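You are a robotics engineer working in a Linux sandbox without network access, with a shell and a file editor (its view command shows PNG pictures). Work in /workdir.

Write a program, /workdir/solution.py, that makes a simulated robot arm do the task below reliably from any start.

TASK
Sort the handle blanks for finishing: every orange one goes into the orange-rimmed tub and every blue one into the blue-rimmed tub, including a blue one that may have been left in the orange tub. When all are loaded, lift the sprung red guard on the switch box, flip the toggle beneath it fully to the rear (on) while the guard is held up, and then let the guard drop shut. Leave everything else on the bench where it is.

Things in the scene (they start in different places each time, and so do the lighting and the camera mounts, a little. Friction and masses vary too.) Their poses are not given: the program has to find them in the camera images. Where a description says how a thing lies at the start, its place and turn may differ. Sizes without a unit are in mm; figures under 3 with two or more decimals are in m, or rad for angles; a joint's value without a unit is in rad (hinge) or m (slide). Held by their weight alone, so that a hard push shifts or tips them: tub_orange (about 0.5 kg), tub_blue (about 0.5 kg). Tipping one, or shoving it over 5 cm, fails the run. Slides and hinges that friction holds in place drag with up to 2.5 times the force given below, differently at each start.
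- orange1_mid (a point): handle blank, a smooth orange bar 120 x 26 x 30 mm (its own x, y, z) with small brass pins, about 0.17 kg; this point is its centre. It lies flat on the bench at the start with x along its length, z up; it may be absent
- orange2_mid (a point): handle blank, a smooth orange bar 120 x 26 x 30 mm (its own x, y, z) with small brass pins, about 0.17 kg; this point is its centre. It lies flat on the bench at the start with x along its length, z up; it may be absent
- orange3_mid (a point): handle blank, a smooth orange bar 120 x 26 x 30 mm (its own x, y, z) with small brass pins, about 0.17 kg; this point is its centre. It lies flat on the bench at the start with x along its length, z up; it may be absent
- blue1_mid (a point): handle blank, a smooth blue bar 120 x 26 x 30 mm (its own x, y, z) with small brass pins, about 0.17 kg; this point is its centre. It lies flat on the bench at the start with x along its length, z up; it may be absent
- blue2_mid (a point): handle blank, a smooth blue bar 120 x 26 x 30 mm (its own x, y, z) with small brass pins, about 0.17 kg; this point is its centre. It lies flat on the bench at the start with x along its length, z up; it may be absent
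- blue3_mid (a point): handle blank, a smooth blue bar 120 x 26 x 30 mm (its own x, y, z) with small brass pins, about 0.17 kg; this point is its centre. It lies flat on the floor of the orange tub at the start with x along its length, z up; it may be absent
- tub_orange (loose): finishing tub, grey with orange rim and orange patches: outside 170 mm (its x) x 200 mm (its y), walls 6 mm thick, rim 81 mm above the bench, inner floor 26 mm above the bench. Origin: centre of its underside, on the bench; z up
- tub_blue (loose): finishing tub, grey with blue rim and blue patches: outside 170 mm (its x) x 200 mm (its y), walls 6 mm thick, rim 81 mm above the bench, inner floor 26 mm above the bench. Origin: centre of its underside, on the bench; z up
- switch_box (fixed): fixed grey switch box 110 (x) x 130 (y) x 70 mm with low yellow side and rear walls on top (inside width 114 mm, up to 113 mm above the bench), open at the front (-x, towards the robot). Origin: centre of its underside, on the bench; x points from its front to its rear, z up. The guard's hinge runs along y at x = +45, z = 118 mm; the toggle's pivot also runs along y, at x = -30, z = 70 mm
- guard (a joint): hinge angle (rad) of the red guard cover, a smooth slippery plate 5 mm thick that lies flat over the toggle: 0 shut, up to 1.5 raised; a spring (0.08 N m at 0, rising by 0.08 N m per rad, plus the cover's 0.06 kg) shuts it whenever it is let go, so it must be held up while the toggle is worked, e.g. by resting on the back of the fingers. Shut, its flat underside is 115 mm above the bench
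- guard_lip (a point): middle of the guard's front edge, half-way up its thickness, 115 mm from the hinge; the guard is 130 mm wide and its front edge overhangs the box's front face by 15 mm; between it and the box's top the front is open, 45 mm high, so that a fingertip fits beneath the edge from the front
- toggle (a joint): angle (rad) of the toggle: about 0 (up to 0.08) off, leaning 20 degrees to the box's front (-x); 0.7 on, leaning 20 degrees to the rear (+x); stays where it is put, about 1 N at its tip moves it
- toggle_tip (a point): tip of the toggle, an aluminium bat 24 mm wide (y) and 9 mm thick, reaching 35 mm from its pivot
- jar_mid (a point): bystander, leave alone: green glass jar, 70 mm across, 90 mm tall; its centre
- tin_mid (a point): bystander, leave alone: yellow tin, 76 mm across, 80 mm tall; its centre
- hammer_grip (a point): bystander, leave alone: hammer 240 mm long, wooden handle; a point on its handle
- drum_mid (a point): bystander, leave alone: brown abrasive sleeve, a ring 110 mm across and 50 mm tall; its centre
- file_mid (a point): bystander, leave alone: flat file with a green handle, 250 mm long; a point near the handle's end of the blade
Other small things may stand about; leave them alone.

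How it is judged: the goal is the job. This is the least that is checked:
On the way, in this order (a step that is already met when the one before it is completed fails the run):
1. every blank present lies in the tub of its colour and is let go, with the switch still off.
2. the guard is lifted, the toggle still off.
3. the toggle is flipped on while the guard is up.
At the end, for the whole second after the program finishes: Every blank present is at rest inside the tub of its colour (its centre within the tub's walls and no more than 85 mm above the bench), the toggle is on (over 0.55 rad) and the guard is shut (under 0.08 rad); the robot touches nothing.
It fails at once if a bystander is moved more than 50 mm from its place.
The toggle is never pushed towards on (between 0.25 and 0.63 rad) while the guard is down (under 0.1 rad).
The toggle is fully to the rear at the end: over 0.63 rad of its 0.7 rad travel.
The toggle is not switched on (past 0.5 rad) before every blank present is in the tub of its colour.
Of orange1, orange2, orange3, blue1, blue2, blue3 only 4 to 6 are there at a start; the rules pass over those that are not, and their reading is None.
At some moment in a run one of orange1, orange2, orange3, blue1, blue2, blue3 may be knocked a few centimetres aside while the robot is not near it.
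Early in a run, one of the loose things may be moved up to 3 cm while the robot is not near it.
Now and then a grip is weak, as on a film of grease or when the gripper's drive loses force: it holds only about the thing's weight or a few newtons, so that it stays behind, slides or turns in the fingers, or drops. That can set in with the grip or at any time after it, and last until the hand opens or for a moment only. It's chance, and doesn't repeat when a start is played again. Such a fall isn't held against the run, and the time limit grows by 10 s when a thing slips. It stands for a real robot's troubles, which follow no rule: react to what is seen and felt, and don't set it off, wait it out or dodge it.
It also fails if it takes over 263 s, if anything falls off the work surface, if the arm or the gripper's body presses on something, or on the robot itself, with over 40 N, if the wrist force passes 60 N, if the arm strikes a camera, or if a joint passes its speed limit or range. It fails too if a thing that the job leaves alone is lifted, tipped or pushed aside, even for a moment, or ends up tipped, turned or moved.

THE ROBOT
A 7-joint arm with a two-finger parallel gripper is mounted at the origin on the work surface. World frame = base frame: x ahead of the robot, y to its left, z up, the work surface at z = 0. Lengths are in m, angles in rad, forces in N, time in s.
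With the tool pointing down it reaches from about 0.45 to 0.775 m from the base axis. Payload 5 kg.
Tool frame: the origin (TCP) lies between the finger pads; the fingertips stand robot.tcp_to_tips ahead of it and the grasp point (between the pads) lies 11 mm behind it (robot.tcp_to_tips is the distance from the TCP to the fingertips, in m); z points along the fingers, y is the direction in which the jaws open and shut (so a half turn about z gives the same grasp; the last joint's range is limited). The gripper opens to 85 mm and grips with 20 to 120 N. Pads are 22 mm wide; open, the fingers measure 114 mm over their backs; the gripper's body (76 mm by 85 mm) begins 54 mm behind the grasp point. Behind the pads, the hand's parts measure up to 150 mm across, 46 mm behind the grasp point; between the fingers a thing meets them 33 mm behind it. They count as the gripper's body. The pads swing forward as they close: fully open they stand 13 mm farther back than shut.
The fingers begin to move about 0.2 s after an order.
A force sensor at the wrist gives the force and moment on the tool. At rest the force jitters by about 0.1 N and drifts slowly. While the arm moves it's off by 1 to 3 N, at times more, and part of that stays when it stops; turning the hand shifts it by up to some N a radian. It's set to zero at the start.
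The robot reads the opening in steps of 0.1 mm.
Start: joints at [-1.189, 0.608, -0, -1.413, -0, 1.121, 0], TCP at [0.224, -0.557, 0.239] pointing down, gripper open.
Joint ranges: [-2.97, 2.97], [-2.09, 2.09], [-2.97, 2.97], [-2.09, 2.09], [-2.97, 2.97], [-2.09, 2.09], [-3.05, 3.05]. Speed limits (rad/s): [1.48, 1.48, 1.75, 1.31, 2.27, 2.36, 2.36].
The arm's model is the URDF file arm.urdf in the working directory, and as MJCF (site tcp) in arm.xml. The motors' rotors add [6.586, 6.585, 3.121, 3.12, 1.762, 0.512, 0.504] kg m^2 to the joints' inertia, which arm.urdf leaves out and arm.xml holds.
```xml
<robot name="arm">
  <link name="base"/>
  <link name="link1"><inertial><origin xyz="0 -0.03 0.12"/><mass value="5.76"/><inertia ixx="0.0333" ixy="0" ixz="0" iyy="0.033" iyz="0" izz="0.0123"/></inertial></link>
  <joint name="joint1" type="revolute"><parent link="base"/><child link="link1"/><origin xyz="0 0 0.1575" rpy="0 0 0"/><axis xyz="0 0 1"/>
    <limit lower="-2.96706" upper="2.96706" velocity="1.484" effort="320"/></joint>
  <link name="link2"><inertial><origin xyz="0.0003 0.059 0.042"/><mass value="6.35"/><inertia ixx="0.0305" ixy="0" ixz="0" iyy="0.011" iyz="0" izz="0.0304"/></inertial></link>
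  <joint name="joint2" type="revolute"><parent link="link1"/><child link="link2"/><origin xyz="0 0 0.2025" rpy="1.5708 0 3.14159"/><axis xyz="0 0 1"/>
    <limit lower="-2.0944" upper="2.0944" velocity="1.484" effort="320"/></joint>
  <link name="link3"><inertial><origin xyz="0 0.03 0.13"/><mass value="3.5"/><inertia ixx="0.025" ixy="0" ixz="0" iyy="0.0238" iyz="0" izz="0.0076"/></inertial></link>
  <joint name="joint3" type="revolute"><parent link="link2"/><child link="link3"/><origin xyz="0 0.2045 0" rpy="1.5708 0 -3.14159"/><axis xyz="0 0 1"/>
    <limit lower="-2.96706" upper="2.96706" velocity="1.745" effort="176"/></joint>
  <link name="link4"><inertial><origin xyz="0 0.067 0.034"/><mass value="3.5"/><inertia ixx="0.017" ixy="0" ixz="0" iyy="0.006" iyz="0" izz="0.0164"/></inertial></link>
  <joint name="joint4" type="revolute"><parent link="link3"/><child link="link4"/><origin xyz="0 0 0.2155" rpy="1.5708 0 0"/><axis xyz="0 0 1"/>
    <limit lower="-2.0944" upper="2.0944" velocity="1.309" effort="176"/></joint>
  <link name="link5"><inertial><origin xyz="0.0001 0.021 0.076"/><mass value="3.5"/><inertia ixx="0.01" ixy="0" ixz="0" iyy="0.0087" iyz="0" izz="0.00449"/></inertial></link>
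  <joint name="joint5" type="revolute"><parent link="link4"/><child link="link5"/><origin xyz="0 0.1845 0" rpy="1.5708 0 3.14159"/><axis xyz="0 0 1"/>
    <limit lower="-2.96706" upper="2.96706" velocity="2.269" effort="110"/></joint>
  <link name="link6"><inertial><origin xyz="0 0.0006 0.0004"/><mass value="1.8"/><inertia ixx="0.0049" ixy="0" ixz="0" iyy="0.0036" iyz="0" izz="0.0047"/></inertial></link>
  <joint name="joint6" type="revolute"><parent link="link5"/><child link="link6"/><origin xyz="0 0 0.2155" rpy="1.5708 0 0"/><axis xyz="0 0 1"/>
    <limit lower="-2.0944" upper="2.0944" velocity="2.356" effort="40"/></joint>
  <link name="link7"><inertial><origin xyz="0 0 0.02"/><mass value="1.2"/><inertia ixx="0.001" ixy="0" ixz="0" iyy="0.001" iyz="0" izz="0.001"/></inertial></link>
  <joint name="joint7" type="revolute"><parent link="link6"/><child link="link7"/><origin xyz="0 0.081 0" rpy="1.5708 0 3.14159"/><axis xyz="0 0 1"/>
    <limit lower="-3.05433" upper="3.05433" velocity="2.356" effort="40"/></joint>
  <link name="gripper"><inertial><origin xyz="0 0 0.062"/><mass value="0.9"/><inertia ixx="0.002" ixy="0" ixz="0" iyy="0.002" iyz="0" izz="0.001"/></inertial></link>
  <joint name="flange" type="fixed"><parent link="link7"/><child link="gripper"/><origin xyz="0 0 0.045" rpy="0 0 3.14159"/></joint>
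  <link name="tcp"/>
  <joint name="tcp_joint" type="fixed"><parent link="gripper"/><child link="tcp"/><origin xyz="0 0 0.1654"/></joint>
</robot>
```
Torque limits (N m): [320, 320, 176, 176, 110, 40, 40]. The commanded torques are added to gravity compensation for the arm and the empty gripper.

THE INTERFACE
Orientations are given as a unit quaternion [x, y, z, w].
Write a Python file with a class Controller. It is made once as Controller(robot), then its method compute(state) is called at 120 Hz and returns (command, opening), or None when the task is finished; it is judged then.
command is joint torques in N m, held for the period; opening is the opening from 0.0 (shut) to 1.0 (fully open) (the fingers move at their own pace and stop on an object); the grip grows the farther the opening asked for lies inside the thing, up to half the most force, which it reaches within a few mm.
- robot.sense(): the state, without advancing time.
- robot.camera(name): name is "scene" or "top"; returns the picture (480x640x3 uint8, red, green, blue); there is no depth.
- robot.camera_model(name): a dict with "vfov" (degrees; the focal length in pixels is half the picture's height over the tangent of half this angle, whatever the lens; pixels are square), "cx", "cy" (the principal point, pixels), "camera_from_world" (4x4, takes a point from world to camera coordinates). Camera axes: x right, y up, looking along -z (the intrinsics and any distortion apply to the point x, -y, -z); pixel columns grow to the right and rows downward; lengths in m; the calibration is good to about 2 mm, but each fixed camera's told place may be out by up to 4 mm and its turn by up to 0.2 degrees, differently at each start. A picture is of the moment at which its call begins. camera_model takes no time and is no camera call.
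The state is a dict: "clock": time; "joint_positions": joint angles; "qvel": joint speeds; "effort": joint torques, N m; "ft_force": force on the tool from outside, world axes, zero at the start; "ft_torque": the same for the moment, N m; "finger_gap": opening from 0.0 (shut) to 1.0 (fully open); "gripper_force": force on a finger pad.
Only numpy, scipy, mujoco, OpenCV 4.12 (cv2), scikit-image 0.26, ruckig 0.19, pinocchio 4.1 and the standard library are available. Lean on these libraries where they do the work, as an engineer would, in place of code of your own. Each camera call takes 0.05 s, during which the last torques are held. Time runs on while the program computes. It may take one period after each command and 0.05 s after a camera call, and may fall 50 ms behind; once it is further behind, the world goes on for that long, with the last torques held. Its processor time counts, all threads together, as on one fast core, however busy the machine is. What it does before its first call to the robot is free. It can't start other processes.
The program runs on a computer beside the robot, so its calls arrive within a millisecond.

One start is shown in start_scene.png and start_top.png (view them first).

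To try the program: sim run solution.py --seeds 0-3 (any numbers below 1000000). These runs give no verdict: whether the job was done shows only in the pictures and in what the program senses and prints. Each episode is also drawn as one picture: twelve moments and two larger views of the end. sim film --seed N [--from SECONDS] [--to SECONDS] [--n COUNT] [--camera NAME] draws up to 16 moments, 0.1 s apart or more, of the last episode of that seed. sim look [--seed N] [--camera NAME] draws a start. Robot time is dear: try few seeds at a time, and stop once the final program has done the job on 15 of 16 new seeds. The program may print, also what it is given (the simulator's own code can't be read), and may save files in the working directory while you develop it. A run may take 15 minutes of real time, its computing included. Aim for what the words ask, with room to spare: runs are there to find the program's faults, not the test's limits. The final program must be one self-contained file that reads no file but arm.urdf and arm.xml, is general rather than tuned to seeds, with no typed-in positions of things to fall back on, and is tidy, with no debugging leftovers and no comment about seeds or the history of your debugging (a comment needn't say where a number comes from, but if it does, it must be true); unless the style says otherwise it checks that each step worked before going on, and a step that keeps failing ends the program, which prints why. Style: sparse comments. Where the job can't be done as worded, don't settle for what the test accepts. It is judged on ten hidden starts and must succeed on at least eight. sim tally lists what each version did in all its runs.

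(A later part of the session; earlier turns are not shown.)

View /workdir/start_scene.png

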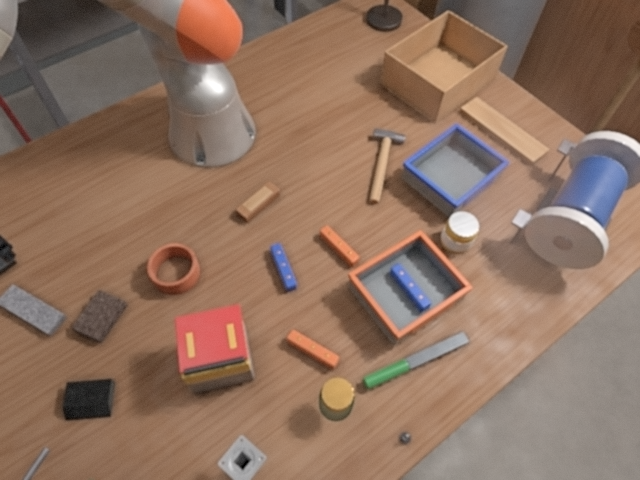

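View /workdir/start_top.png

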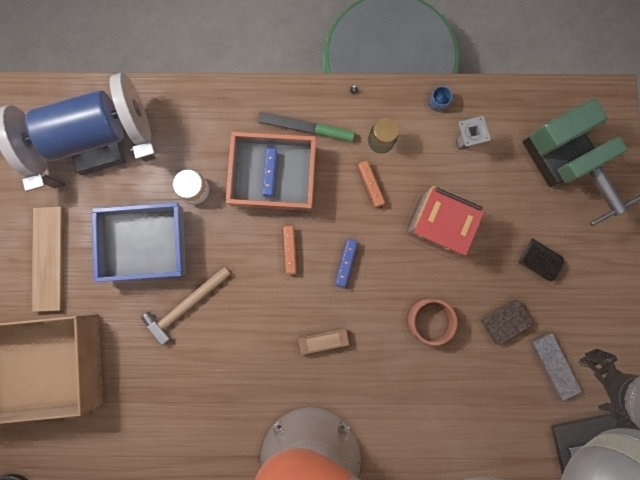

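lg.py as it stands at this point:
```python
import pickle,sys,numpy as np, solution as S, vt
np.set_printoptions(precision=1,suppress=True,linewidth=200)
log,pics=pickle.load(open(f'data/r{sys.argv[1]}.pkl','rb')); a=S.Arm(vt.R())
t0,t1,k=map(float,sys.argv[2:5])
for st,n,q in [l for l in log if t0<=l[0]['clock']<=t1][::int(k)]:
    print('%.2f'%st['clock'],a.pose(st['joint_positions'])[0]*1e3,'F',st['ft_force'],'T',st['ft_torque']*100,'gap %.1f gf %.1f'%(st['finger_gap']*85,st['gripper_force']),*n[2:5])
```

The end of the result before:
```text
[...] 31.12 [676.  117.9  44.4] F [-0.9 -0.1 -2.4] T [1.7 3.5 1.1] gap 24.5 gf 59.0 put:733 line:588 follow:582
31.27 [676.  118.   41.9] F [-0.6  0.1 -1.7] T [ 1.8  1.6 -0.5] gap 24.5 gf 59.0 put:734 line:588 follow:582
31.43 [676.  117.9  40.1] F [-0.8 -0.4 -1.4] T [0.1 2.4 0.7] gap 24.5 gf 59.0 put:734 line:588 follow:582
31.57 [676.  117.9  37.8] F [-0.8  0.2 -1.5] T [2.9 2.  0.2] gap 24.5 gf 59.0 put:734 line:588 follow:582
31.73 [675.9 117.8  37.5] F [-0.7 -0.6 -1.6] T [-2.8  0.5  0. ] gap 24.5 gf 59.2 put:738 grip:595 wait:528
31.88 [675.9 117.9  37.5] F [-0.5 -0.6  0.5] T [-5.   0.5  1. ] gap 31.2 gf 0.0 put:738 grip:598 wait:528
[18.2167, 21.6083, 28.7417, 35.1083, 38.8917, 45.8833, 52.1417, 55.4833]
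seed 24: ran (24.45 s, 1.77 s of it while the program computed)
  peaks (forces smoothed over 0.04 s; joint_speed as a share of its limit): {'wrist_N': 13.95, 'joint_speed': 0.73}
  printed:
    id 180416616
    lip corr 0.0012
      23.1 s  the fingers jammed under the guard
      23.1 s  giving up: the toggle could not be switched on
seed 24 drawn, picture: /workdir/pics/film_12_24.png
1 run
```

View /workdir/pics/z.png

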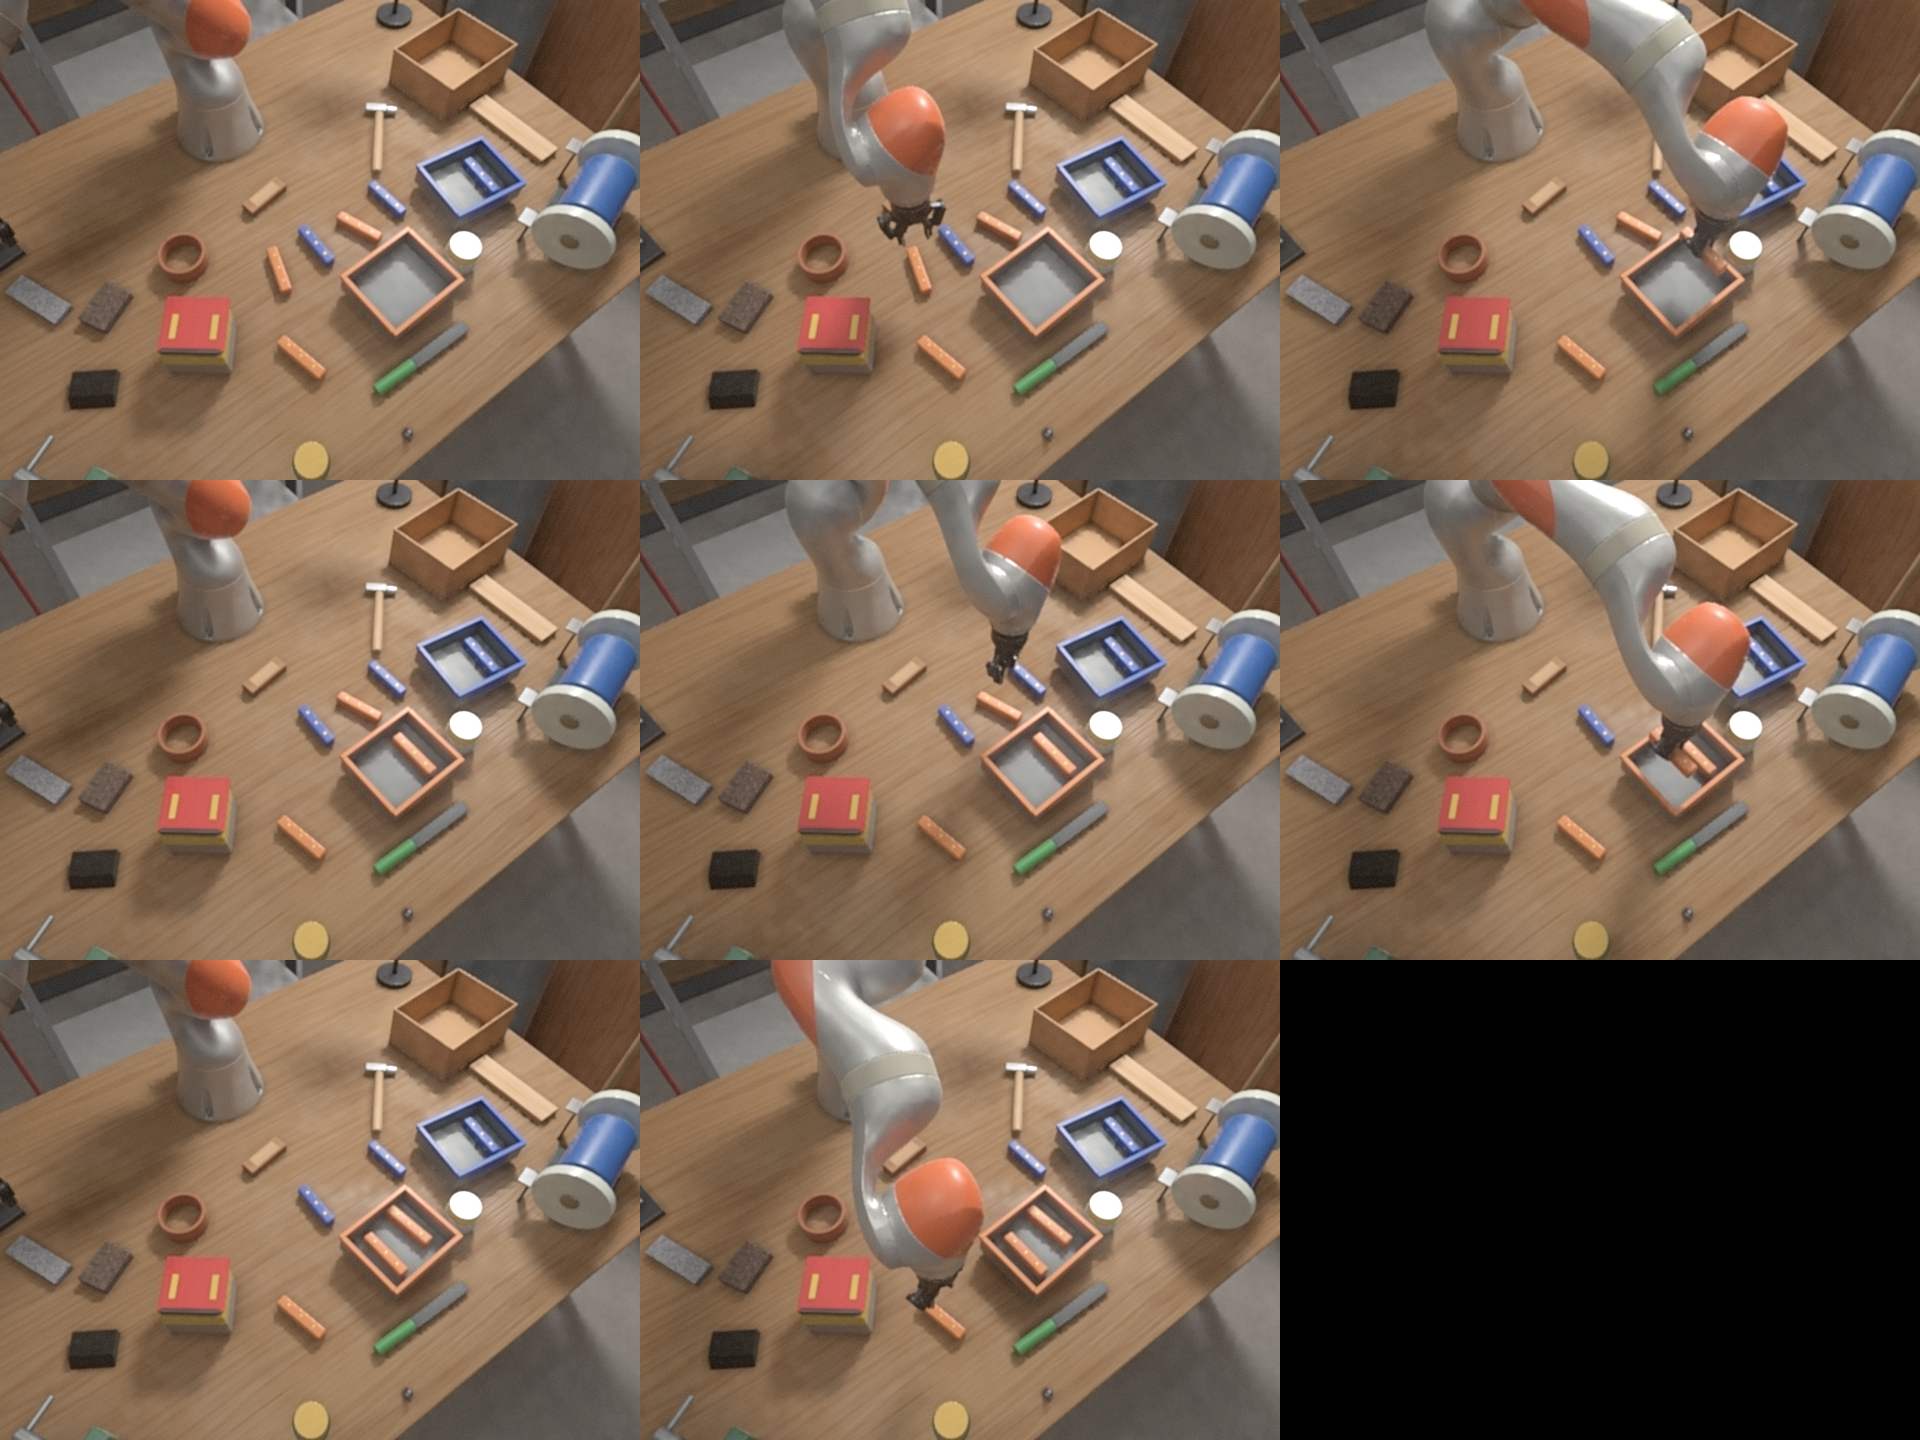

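```bash
cd /workdir; python lg.py 180416616 6.5 20 20; sim film --seed 24 --from 8 --to 20 --n 12 --camera scene
```

```text
6.50 [ 447.5 -296.3  104. ] F [-0.3  0.1  0.1] T [0.5 0.9 2.3] gap 0.0 gf 0.0 operate:791 _touch:860 touch_lip:800
6.67 [ 448.7 -297.   104. ] F [0.1 0.1 0.4] T [ 1.4 -1.9 -0.2] gap 0.0 gf 0.0 operate:791 _touch:860 touch_lip:800
6.83 [ 449.9 -297.6  104. ] F [-0.4 -0.2 -0.4] T [-1.4  0.3  0.5] gap 0.0 gf 0.0 operate:791 _touch:860 touch_lip:800
7.00 [ 451.1 -298.2  104. ] F [ 0.1 -0.2  0.4] T [-1.6 -2.1  2.5] gap 0.0 gf 0.0 operate:791 _touch:860 touch_lip:800
7.17 [ 452.3 -298.8  104. ] F [ 0.2 -0.2  0. ] T [-1.7 -0.3  1.1] gap 0.0 gf 0.0 operate:791 _touch:860 touch_lip:800
7.33 [ 453.5 -299.4  104. ] F [ 0.  -0.1 -0.1] T [ 1.6 -1.3  2.2] gap 0.0 gf 0.0 operate:791 _touch:860 touch_lip:800
7.50 [ 454.7 -299.9  104. ] F [-0.3 -0.5  0.1] T [-3.5 -0.  -0.8] gap 0.0 gf 0.0 operate:791 _touch:860 touch_lip:800
7.67 [ 455.5 -300.3  103.9] F [-0.4 -0.  -0. ] T [-0.3  4.5  0.3] gap 0.0 gf 0.0 operate:791 _touch:860 touch_lip:803
7.83 [ 452.5 -298.9  104. ] F [-0.2  0.2 -0.2] T [ 1.3 -2.3  0.9] gap 0.0 gf 0.0 operate:791 _touch:860 touch_lip:803
8.00 [ 450.2 -297.7  104. ] F [ 0.3 -0.1  0.1] T [-0.5 -0.4 -0.3] gap 0.0 gf 0.0 operate:791 lift_guard:811 line:588
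8.17 [ 450.2 -297.7  104. ] F [ 0.2 -0.2  0.3] T [-0.5 -1.3 -1.3] gap 0.0 gf 0.0 operate:791 lift_guard:811 line:588
8.33 [ 450.4 -297.8  103.7] F [-0.  -0.4 -0.1] T [0.4 3.  0.1] gap 0.0 gf 0.0 operate:791 lift_guard:811 line:588
8.50 [ 450.8 -298.   103.1] F [ 0.3  0.2 -0.1] T [2.  2.4 0.6] gap 0.0 gf 0.0 operate:791 lift_guard:811 line:588
8.67 [ 451.3 -298.3  102.3] F [-0.2  0.4 -0.1] T [3.3 6.5 0.7] gap 0.0 gf 0.0 operate:791 lift_guard:811 line:588
8.83 [ 451.9 -298.6  101.6] F [ 0.5 -0.5  0.3] T [ 5.1  8.9 -1.2] gap 0.0 gf 0.0 operate:791 lift_guard:811 line:588
9.00 [ 452.4 -298.8  100.8] F [0.2 0.4 0. ] T [ 6.  12.1  1. ] gap 0.0 gf 0.0 operate:791 lift_guard:811 line:588
9.17 [ 453.1 -299.1  100. ] F [-0.4 -0.1  0.1] T [ 6.2 17.2  0.5] gap 0.0 gf 0.0 operate:791 lift_guard:811 line:588
9.33 [ 453.6 -299.4   99.2] F [0.2 0.  0. ] T [ 9.  17.4  0.9] gap 0.0 gf 0.0 operate:791 lift_guard:811 line:588
9.50 [ 454.1 -299.7   98.5] F [ 0.  -0.3  0.5] T [10.  18.7  0.5] gap 0.0 gf 0.0 operate:791 lift_guard:811 line:588
9.67 [ 454.7 -300.    97.7] F [-0.1 -0.2  0.2] T [13.4 24.2  1.1] gap 0.0 gf 0.0 operate:791 lift_guard:811 line:588
9.83 [ 455.3 -300.3   96.9] F [-0.  -0.2  0. ] T [12.2 24.5  0.5] gap 0.0 gf 0.0 operate:791 lift_guard:811 line:588
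10.00 [ 455.9 -300.5   96.1] F [-0.1  0.7 -0. ] T [15.8 31.4  1.3] gap 0.0 gf 0.0 operate:791 lift_guard:811 line:588
10.17 [ 456.4 -300.9   95.3] F [-0.3  0.4 -0. ] T [17.3 32.  -0.4] gap 0.0 gf 0.0 operate:791 lift_guard:811 line:588
10.33 [ 456.9 -301.2   94.6] F [-0.4  0.1  0.3] T [20.4 35.1  0.1] gap 0.0 gf 0.0 operate:791 lift_guard:811 line:588
10.50 [ 457.6 -301.3   93.8] F [ 0.4 -0.2  0.5] T [19.6 36.   1.1] gap 0.0 gf 0.0 operate:791 lift_guard:811 line:588
10.67 [ 458.2 -301.4   93.2] F [-0.3 -0.4 -0. ] T [16.8 38.2 -0.6] gap 0.0 gf 0.0 operate:791 lift_guard:811 line:588
10.83 [ 458.3 -301.7   92.8] F [-0.1  0.1 -0.1] T [22.4 43.   0.5] gap 0.0 gf 0.0 operate:791 lift_guard:811 line:588
11.00 [ 458.3 -301.8   92.8] F [ 0.   0.1 -0. ] T [18.8 43.5 -0.9] gap 0.0 gf 0.0 operate:791 lift_guard:811 line:588
11.17 [ 458.9 -302.1   92.8] F [-0.1  0.1  0.2] T [20.3 42.2  0.5] gap 0.0 gf 0.0 operate:791 lift_guard:812 line:588
11.33 [ 461.5 -303.4   92.7] F [ 0.2 -0.2 -0.1] T [20.  39.8 -0.7] gap 0.0 gf 0.0 operate:791 lift_guard:812 line:588
11.50 [ 461.9 -303.6   92.8] F [-0.2 -0.   0.1] T [20.8 42.   1.6] gap 0.0 gf 0.0 operate:791 lift_guard:821 follow:582
11.67 [ 461.9 -303.6   95.7] F [-0.3 -0.4 -0.8] T [21.1 43.5  1.5] gap 0.0 gf 0.0 operate:791 lift_guard:821 follow:582
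11.83 [ 462.  -303.6  103.2] F [-1.2  0.  -1.1] T [31.4 81.  -3.8] gap 0.0 gf 1.1 operate:791 lift_guard:821 follow:582
12.00 [ 462.6 -303.9  111.2] F [-4.4  0.6 -1.3] T [ 39.5 120.  -10.5] gap 0.0 gf 2.0 operate:791 lift_guard:821 follow:582
12.17 [ 463.7 -304.3  119. ] F [-7.3  1.8 -0.2] T [ 59.3 163.7  -9.4] gap 0.0 gf 3.2 operate:791 lift_guard:821 follow:582
12.33 [ 465.7 -305.3  127. ] F [-6.2  3.4 -0.5] T [ 67.6 142.3  -1.2] gap -0.0 gf 2.7 operate:791 lift_guard:821 follow:582
12.50 [ 468.4 -306.7  134.9] F [-3.3  1.5 -0.2] T [51.2 99.4  1. ] gap -0.0 gf 1.7 operate:791 lift_guard:821 follow:582
12.67 [ 471.6 -308.3  142.6] F [-3.4  1.2  0.3] T [48.5 91.   2.1] gap -0.0 gf 1.5 operate:791 lift_guard:821 follow:582
12.83 [ 475.1 -310.1  150. ] F [-2.6  1.   0. ] T [44.2 87.   1.4] gap -0.0 gf 1.3 operate:791 lift_guard:821 follow:582
13.00 [ 479.1 -312.1  157.1] F [-2.5  1.3 -0.2] T [44.7 80.9  1.5] gap -0.0 gf 1.2 operate:791 lift_guard:821 follow:582
13.17 [ 483.5 -314.4  163.8] F [-1.9  1.2 -0.2] T [40.5 80.3 -0.6] gap -0.0 gf 1.1 operate:791 lift_guard:821 follow:582
13.33 [ 488.4 -316.8  170.3] F [-2.2  0.5 -0.8] T [38.1 78.5 -1. ] gap 0.0 gf 1.0 operate:791 lift_guard:821 follow:582
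13.50 [ 493.7 -319.5  176.3] F [-1.9  0.8 -0.4] T [40.6 77.5  0.7] gap -0.0 gf 1.0 operate:791 lift_guard:821 follow:582
13.67 [ 499.2 -322.3  181.9] F [-2.1  0.9 -0.7] T [40.6 75.2  2.1] gap 0.0 gf 0.9 operate:791 lift_guard:821 follow:582
13.83 [ 505.2 -325.3  187.1] F [-1.6  0.2  0.8] T [36.6 73.   1.5] gap 0.0 gf 0.9 operate:791 lift_guard:821 follow:582
14.00 [ 511.5 -328.5  191.7] F [-2.1  0.7  0. ] T [39.6 72.5  1.6] gap 0.0 gf 0.8 operate:791 lift_guard:821 follow:582
14.17 [ 516.9 -331.2  195.2] F [-0.9  0.8  0.3] T [39.4 69.2  3.2] gap 0.0 gf 0.8 operate:791 lift_guard:821 follow:582
14.33 [ 517.9 -331.7  195.8] F [-1.6  1.  -0.6] T [37.3 75.5 -0.1] gap 0.0 gf 0.8 operate:791 lift_guard:824 line:588
14.50 [ 520.1 -332.8  196.9] F [-2.1  1.3 -0.8] T [39.4 83.9 -1.9] gap 0.0 gf 1.0 operate:791 lift_guard:824 line:588
14.67 [ 525.5 -335.5  199.7] F [-1.7  1.4 -0.9] T [41.2 80.8  2. ] gap 0.0 gf 1.0 operate:791 lift_guard:824 line:588
14.83 [ 529.9 -337.7  201.8] F [-0.7  0.7 -1.4] T [40.9 83.  -1.4] gap 0.0 gf 1.0 operate:791 lift_guard:824 line:588
15.00 [ 530.4 -338.   201.2] F [-2.1  1.3  1. ] T [39.7 75.8  0.4] gap 0.0 gf 1.0 operate:791 lift_guard:824 line:588
15.17 [ 532.2 -338.9  195.1] F [-1.5  0.8  0.4] T [42.6 82.3  1.3] gap 0.0 gf 1.1 operate:791 lift_guard:824 line:588
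15.33 [ 534.1 -339.8  188.8] F [-2.1  1.1  0.6] T [43.  86.1  0.6] gap 0.0 gf 1.2 operate:791 lift_guard:824 line:588
15.50 [ 535.9 -340.8  182.4] F [-1.9  1.5  0.6] T [44.5 88.1  0.1] gap 0.0 gf 1.2 operate:791 lift_guard:824 line:588
15.67 [ 537.7 -341.7  176.1] F [-2.5  1.4  0.1] T [47.  93.7  0.9] gap 0.0 gf 1.4 operate:791 lift_guard:824 line:588
15.83 [ 539.6 -342.6  169.8] F [-3.   1.5  1.2] T [49.  98.6  0.3] gap 0.0 gf 1.5 operate:791 lift_guard:824 line:588
16.00 [ 541.2 -343.4  164.2] F [-3.1  1.2 -0.5] T [ 51.5 105.9  -2.1] gap 0.0 gf 1.7 operate:791 lift_guard:824 line:588
16.17 [ 541.  -343.3  163.8] F [-3.2  1.6  0.3] T [ 52.  102.2   0.7] gap -0.0 gf 1.6 operate:791 lift_guard:824 line:588
16.33 [ 537.4 -341.5  161.4] F [-1.4  1.5 -1. ] T [37.5 70.7  1.3] gap 0.0 gf 0.0 operate:791 lift_guard:824 line:588
16.50 [ 532.4 -339.1  158.2] F [-2.   0.9  2.6] T [30.4 59.1  0.4] gap 0.0 gf 0.0 operate:791 lift_guard:824 line:588
16.67 [ 527.3 -336.5  154.8] F [-2.7  1.5  1.9] T [27.9 62.  -3.2] gap 0.0 gf 0.0 operate:791 lift_guard:824 line:588
16.83 [ 522.2 -333.9  151.5] F [-2.4  0.7  1.9] T [23.9 60.2 -5.7] gap 0.0 gf 0.0 operate:791 lift_guard:824 line:588
17.00 [ 517.  -331.3  148. ] F [-1.5  0.3 -0.1] T [29.  49.9  2.7] gap 0.0 gf 0.0 operate:791 lift_guard:824 line:588
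17.17 [ 511.9 -328.7  144.6] F [-1.7  0.7 -0.2] T [27.1 50.2  0.5] gap 0.0 gf 0.0 operate:791 lift_guard:824 line:588
17.33 [ 506.7 -326.1  141.2] F [-1.4  0.9  0.1] T [25.6 50.5  1.4] gap 0.0 gf 0.0 operate:791 lift_guard:824 line:588
17.50 [ 501.6 -323.5  137.9] F [-1.6  1.2  0. ] T [25.  43.7  2.7] gap 0.0 gf 0.0 operate:791 lift_guard:824 line:588
17.67 [ 496.4 -320.9  134.5] F [-1.9  1.1  0. ] T [23.  44.8  1.9] gap 0.0 gf 0.0 operate:791 lift_guard:824 line:588
17.83 [ 491.3 -318.4  131.1] F [-1.9  1.2  0.4] T [23.6 42.1  0.1] gap 0.0 gf 0.0 operate:791 lift_guard:824 line:588
18.00 [ 486.1 -315.7  127.7] F [-2.1  1.   0.6] T [21.5 42.6  0.8] gap 0.0 gf 0.0 operate:791 lift_guard:824 line:588
18.17 [ 480.9 -313.2  124.3] F [-2.5  1.5  0.6] T [24.4 39.2  2.9] gap 0.0 gf 0.0 operate:791 lift_guard:824 line:588
18.33 [ 475.8 -310.6  120.9] F [-2.7  0.9  0.2] T [14.4 41.4  2.4] gap 0.0 gf 0.0 operate:791 lift_guard:824 line:588
18.50 [ 471.7 -308.5  118.2] F [-1.5  0.7 -0.6] T [15.1 28.9  0.3] gap 0.0 gf 0.0 operate:791 lift_guard:824 line:588
18.67 [ 471.3 -308.3  117.9] F [-2.4  1.5  1.6] T [18.8 42.  -0.1] gap 0.0 gf 0.0 operate:791 lift_guard:824 line:588
18.83 [ 471.  -308.1  112.5] F [-3.3  2.4  1.3] T [26.9 47.   1.6] gap 0.0 gf 0.0 operate:791 lift_guard:824 line:588
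19.00 [ 471.  -308.2  105.8] F [-3.   1.8  1. ] T [23.3 42.9  1.6] gap 0.0 gf 0.0 operate:791 lift_guard:824 line:588
19.17 [ 470.2 -307.8   99.4] F [-11.1   6.3  -1.2] T [ 61.3 121.7  -7. ] gap 0.0 gf 0.0 withdraw:839 line:588 follow:582
19.33 [ 467.9 -306.6  100.2] F [-1.6  1.1 -0.6] T [11.3 21.5 -0.7] gap 0.0 gf 0.0 withdraw:839 line:588 follow:582
19.50 [ 463.5 -304.4  100.2] F [-1.5  1.2 -0.4] T [10.8 22.  -0.2] gap 0.0 gf 0.0 withdraw:839 line:588 follow:582
19.67 [ 459.  -302.1  100.1] F [-0.8  1.2 -0.6] T [13.6 24.3  0.4] gap 0.0 gf 0.0 withdraw:839 line:588 follow:582
19.83 [ 454.6 -299.9  100. ] F [-0.  -0.3 -0.5] T [-3.5 -0.9 -0.4] gap 0.0 gf 0.0 withdraw:839 line:588 follow:582
20.00 [ 450.4 -297.8   99.9] F [ 0.2 -0.5  0.2] T [ 0.5  0.4 -0.8] gap 0.0 gf 0.0 withdraw:839 line:588 follow:582
picture: /workdir/pics/part_0_24.png
```

```bash
cd /workdir; python lg.py 180416616 19.05 19.25 1; python lg.py 180416616 16.2 17 4
```

View /workdir/pics/part_0_24.png

```text
19.05 [ 471.  -308.2  103.8] F [-3.2  1.6  1. ] T [22.5 44.4  1.3] gap 0.0 gf 0.0 operate:791 lift_guard:824 line:588
19.06 [ 471.  -308.2  103.5] F [-3.2  1.9  1. ] T [21.9 43.6  2.6] gap 0.0 gf 0.0 operate:791 lift_guard:824 line:588
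19.07 [ 471.  -308.2  103.1] F [-3.5  1.9  0.9] T [22.2 43.   1.4] gap 0.0 gf 0.0 operate:791 lift_guard:824 line:588
19.07 [ 471.  -308.2  102.8] F [-3.6  1.7  0.9] T [21.2 43.8  1.7] gap 0.0 gf 0.0 operate:791 lift_guard:824 line:588
19.08 [ 471.  -308.2  102.5] F [-3.5  2.1  1. ] T [21.3 42.5  2.8] gap 0.0 gf 0.0 operate:791 lift_guard:824 line:588
19.09 [ 471.  -308.2  102.1] F [-3.3  1.9  1. ] T [21.  41.4  0.2] gap 0.0 gf 0.0 operate:791 lift_guard:824 line:588
19.10 [ 471.  -308.2  101.8] F [-3.4  1.6  1.4] T [22.8 41.7  0.8] gap 0.0 gf 0.0 operate:791 lift_guard:824 line:588
19.11 [ 471.1 -308.1  101.5] F [-3.4  1.9  0.9] T [23.1 42.9  1.2] gap 0.0 gf 0.0 operate:791 lift_guard:824 line:588
19.12 [ 471.  -308.2  101.1] F [-3.2  1.6  0.7] T [23.8 43.2  1.8] gap 0.0 gf 0.0 operate:791 lift_guard:824 line:588
19.12 [ 471.  -308.2  100.8] F [-3.7  2.1  2.7] T [27.  56.7  0.3] gap 0.0 gf 0.0 operate:791 lift_guard:824 line:588
19.13 [ 471.  -308.1  100.5] F [-8.9  4.4  7.9] T [ 52.5 121.3  -2.8] gap 0.0 gf 0.0 operate:791 lift_guard:824 line:588
19.14 [ 470.8 -308.1  100.1] F [-14.3   6.8  11.9] T [ 75.4 185.2  -8.7] gap 0.0 gf 0.0 operate:791 lift_guard:824 line:588
19.15 [ 470.7 -308.    99.8] F [-18.3   8.9  15.1] T [ 96.4 232.8 -11.7] gap 0.0 gf 0.0 withdraw:839 line:588 follow:582
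19.16 [ 470.4 -307.9   99.6] F [-17.    8.4   9.8] T [ 88.6 221.3 -11.4] gap 0.0 gf 0.0 withdraw:839 line:588 follow:582
19.17 [ 470.2 -307.8   99.4] F [-11.1   6.3  -1.2] T [ 61.3 121.7  -7. ] gap 0.0 gf 0.0 withdraw:839 line:588 follow:582
19.18 [ 470.1 -307.7   99.5] F [-2.9  1.7 -1.8] T [18.2 31.8  1.7] gap 0.0 gf 0.0 withdraw:839 line:588 follow:582
19.18 [ 470.  -307.7   99.6] F [-1.   0.4  0.9] T [ 6.3 21.3 -0.8] gap 0.0 gf 0.0 withdraw:839 line:588 follow:582
19.19 [ 470.  -307.7   99.7] F [-1.9  1.5 -0.7] T [12.4 26.5  0.1] gap 0.0 gf 0.0 withdraw:839 line:588 follow:582
19.20 [ 470.  -307.7   99.7] F [-1.1  0.6 -0.9] T [ 8.1 21.2  1.8] gap 0.0 gf 0.0 withdraw:839 line:588 follow:582
19.21 [ 470.  -307.7   99.9] F [-0.7  0.7  0.4] T [ 8.3 18.4  0.7] gap 0.0 gf 0.0 withdraw:839 line:588 follow:582
19.22 [ 470.  -307.6   99.9] F [-0.4  0.8  0.5] T [ 9.4 15.3  1. ] gap 0.0 gf 0.0 withdraw:839 line:588 follow:582
19.23 [ 470.  -307.7  100. ] F [-0.1  0.7 -0.3] T [ 8.8 15.4  0.7] gap 0.0 gf 0.0 withdraw:839 line:588 follow:582
19.23 [ 469.9 -307.7  100. ] F [-0.4  0.3 -0.4] T [ 5.2 17.9  1.9] gap 0.0 gf 0.0 withdraw:839 line:588 follow:582
19.24 [ 469.8 -307.6  100.1] F [-0.2  0.3 -0.1] T [ 8.1 18.4  1. ] gap 0.0 gf 0.0 withdraw:839 line:588 follow:582
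19.25 [ 469.7 -307.5  100.1] F [ 0.  0. -0.] T [ 7.9 16.3  1.6] gap 0.0 gf 0.0 withdraw:839 line:588 follow:582
16.20 [ 540.7 -343.1  163.5] F [-2.8  1.4  0.3] T [48.5 98.1 -1.1] gap 0.0 gf 1.6 operate:791 lift_guard:824 line:588
16.23 [ 540.1 -342.8  163.2] F [-3.3  1.1  0.7] T [ 47.2 101.3  -1.5] gap 0.0 gf 1.6 operate:791 lift_guard:824 line:588
16.27 [ 539.2 -342.4  162.6] F [-3.2  1.7  0.2] T [ 48.9 102.5   0.2] gap 0.0 gf 1.6 operate:791 lift_guard:824 line:588
16.30 [ 538.3 -341.9  162. ] F [-1.7  0.6 -0.5] T [33.2 71.8 -0.3] gap 0.0 gf 0.0 operate:791 lift_guard:824 line:588
16.33 [ 537.4 -341.5  161.4] F [-1.4  1.5 -1. ] T [37.5 70.7  1.3] gap 0.0 gf 0.0 operate:791 lift_guard:824 line:588
16.37 [ 536.4 -341.   160.8] F [-1.2  1.6 -0.4] T [32.9 66.9  1.8] gap 0.0 gf 0.0 operate:791 lift_guard:824 line:588
16.40 [ 535.4 -340.6  160.1] F [-2.1  1.5  1.9] T [30.2 61.7 -1.8] gap 0.0 gf 0.0 operate:791 lift_guard:824 line:588
16.43 [ 534.5 -340.1  159.6] F [-1.7  1.   1.6] T [27.8 61.4 -2.6] gap 0.0 gf 0.0 operate:791 lift_guard:824 line:588
16.47 [ 533.5 -339.6  158.9] F [-2.   0.6  2.1] T [27.7 61.2 -3.6] gap 0.0 gf 0.0 operate:791 lift_guard:824 line:588
16.50 [ 532.4 -339.1  158.2] F [-2.   0.9  2.6] T [30.4 59.1  0.4] gap 0.0 gf 0.0 operate:791 lift_guard:824 line:588
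16.53 [ 531.4 -338.6  157.5] F [-2.6  0.7  2.2] T [28.3 61.3 -3. ] gap 0.0 gf 0.0 operate:791 lift_guard:824 line:588
16.57 [ 530.4 -338.   156.9] F [-2.7  0.4  2.2] T [28.2 62.5 -3.5] gap 0.0 gf 0.0 operate:791 lift_guard:824 line:588
16.60 [ 529.3 -337.5  156.2] F [-2.4  0.4  1.9] T [27.3 60.7 -1.8] gap 0.0 gf 0.0 operate:791 lift_guard:824 line:588
16.63 [ 528.3 -337.   155.5] F [-2.5  1.6  1.5] T [31.4 59.9 -0.9] gap 0.0 gf 0.0 operate:791 lift_guard:824 line:588
16.67 [ 527.3 -336.5  154.8] F [-2.7  1.5  1.9] T [27.9 62.  -3.2] gap 0.0 gf 0.0 operate:791 lift_guard:824 line:588
16.70 [ 526.3 -336.   154.2] F [-2.7  1.4  2.3] T [28.2 60.  -1.3] gap 0.0 gf 0.0 operate:791 lift_guard:824 line:588
16.73 [ 525.3 -335.4  153.5] F [-3.1  1.   2.5] T [27.8 59.6 -2.1] gap 0.0 gf 0.0 operate:791 lift_guard:824 line:588
16.77 [ 524.2 -335.   152.8] F [-2.5  1.5  2.5] T [28.8 58.9 -3.3] gap 0.0 gf 0.0 operate:791 lift_guard:824 line:588
16.80 [ 523.2 -334.4  152.1] F [-2.8  1.4  2.5] T [25.  59.8 -6.2] gap 0.0 gf 0.0 operate:791 lift_guard:824 line:588
16.83 [ 522.2 -333.9  151.5] F [-2.4  0.7  1.9] T [23.9 60.2 -5.7] gap 0.0 gf 0.0 operate:791 lift_guard:824 line:588
16.87 [ 521.1 -333.4  150.8] F [-1.7  0.1 -0. ] T [25.6 57.8 -2.1] gap 0.0 gf 0.0 operate:791 lift_guard:824 line:588
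16.90 [ 520.1 -332.8  150.1] F [-1.3  0.2  0.4] T [26.3 54.4 -1.4] gap 0.0 gf 0.0 operate:791 lift_guard:824 line:588
16.93 [ 519.1 -332.3  149.4] F [-1.1 -0.2 -0.4] T [27.6 52.4  1.4] gap 0.0 gf 0.0 operate:791 lift_guard:824 line:588
16.97 [ 518.  -331.8  148.7] F [-2.3 -0.1 -0.5] T [28.6 56.8  1.3] gap 0.0 gf 0.0 operate:791 lift_guard:824 line:588
17.00 [ 517.  -331.3  148. ] F [-1.5  0.3 -0.1] T [29.  49.9  2.7] gap 0.0 gf 0.0 operate:791 lift_guard:824 line:588
```

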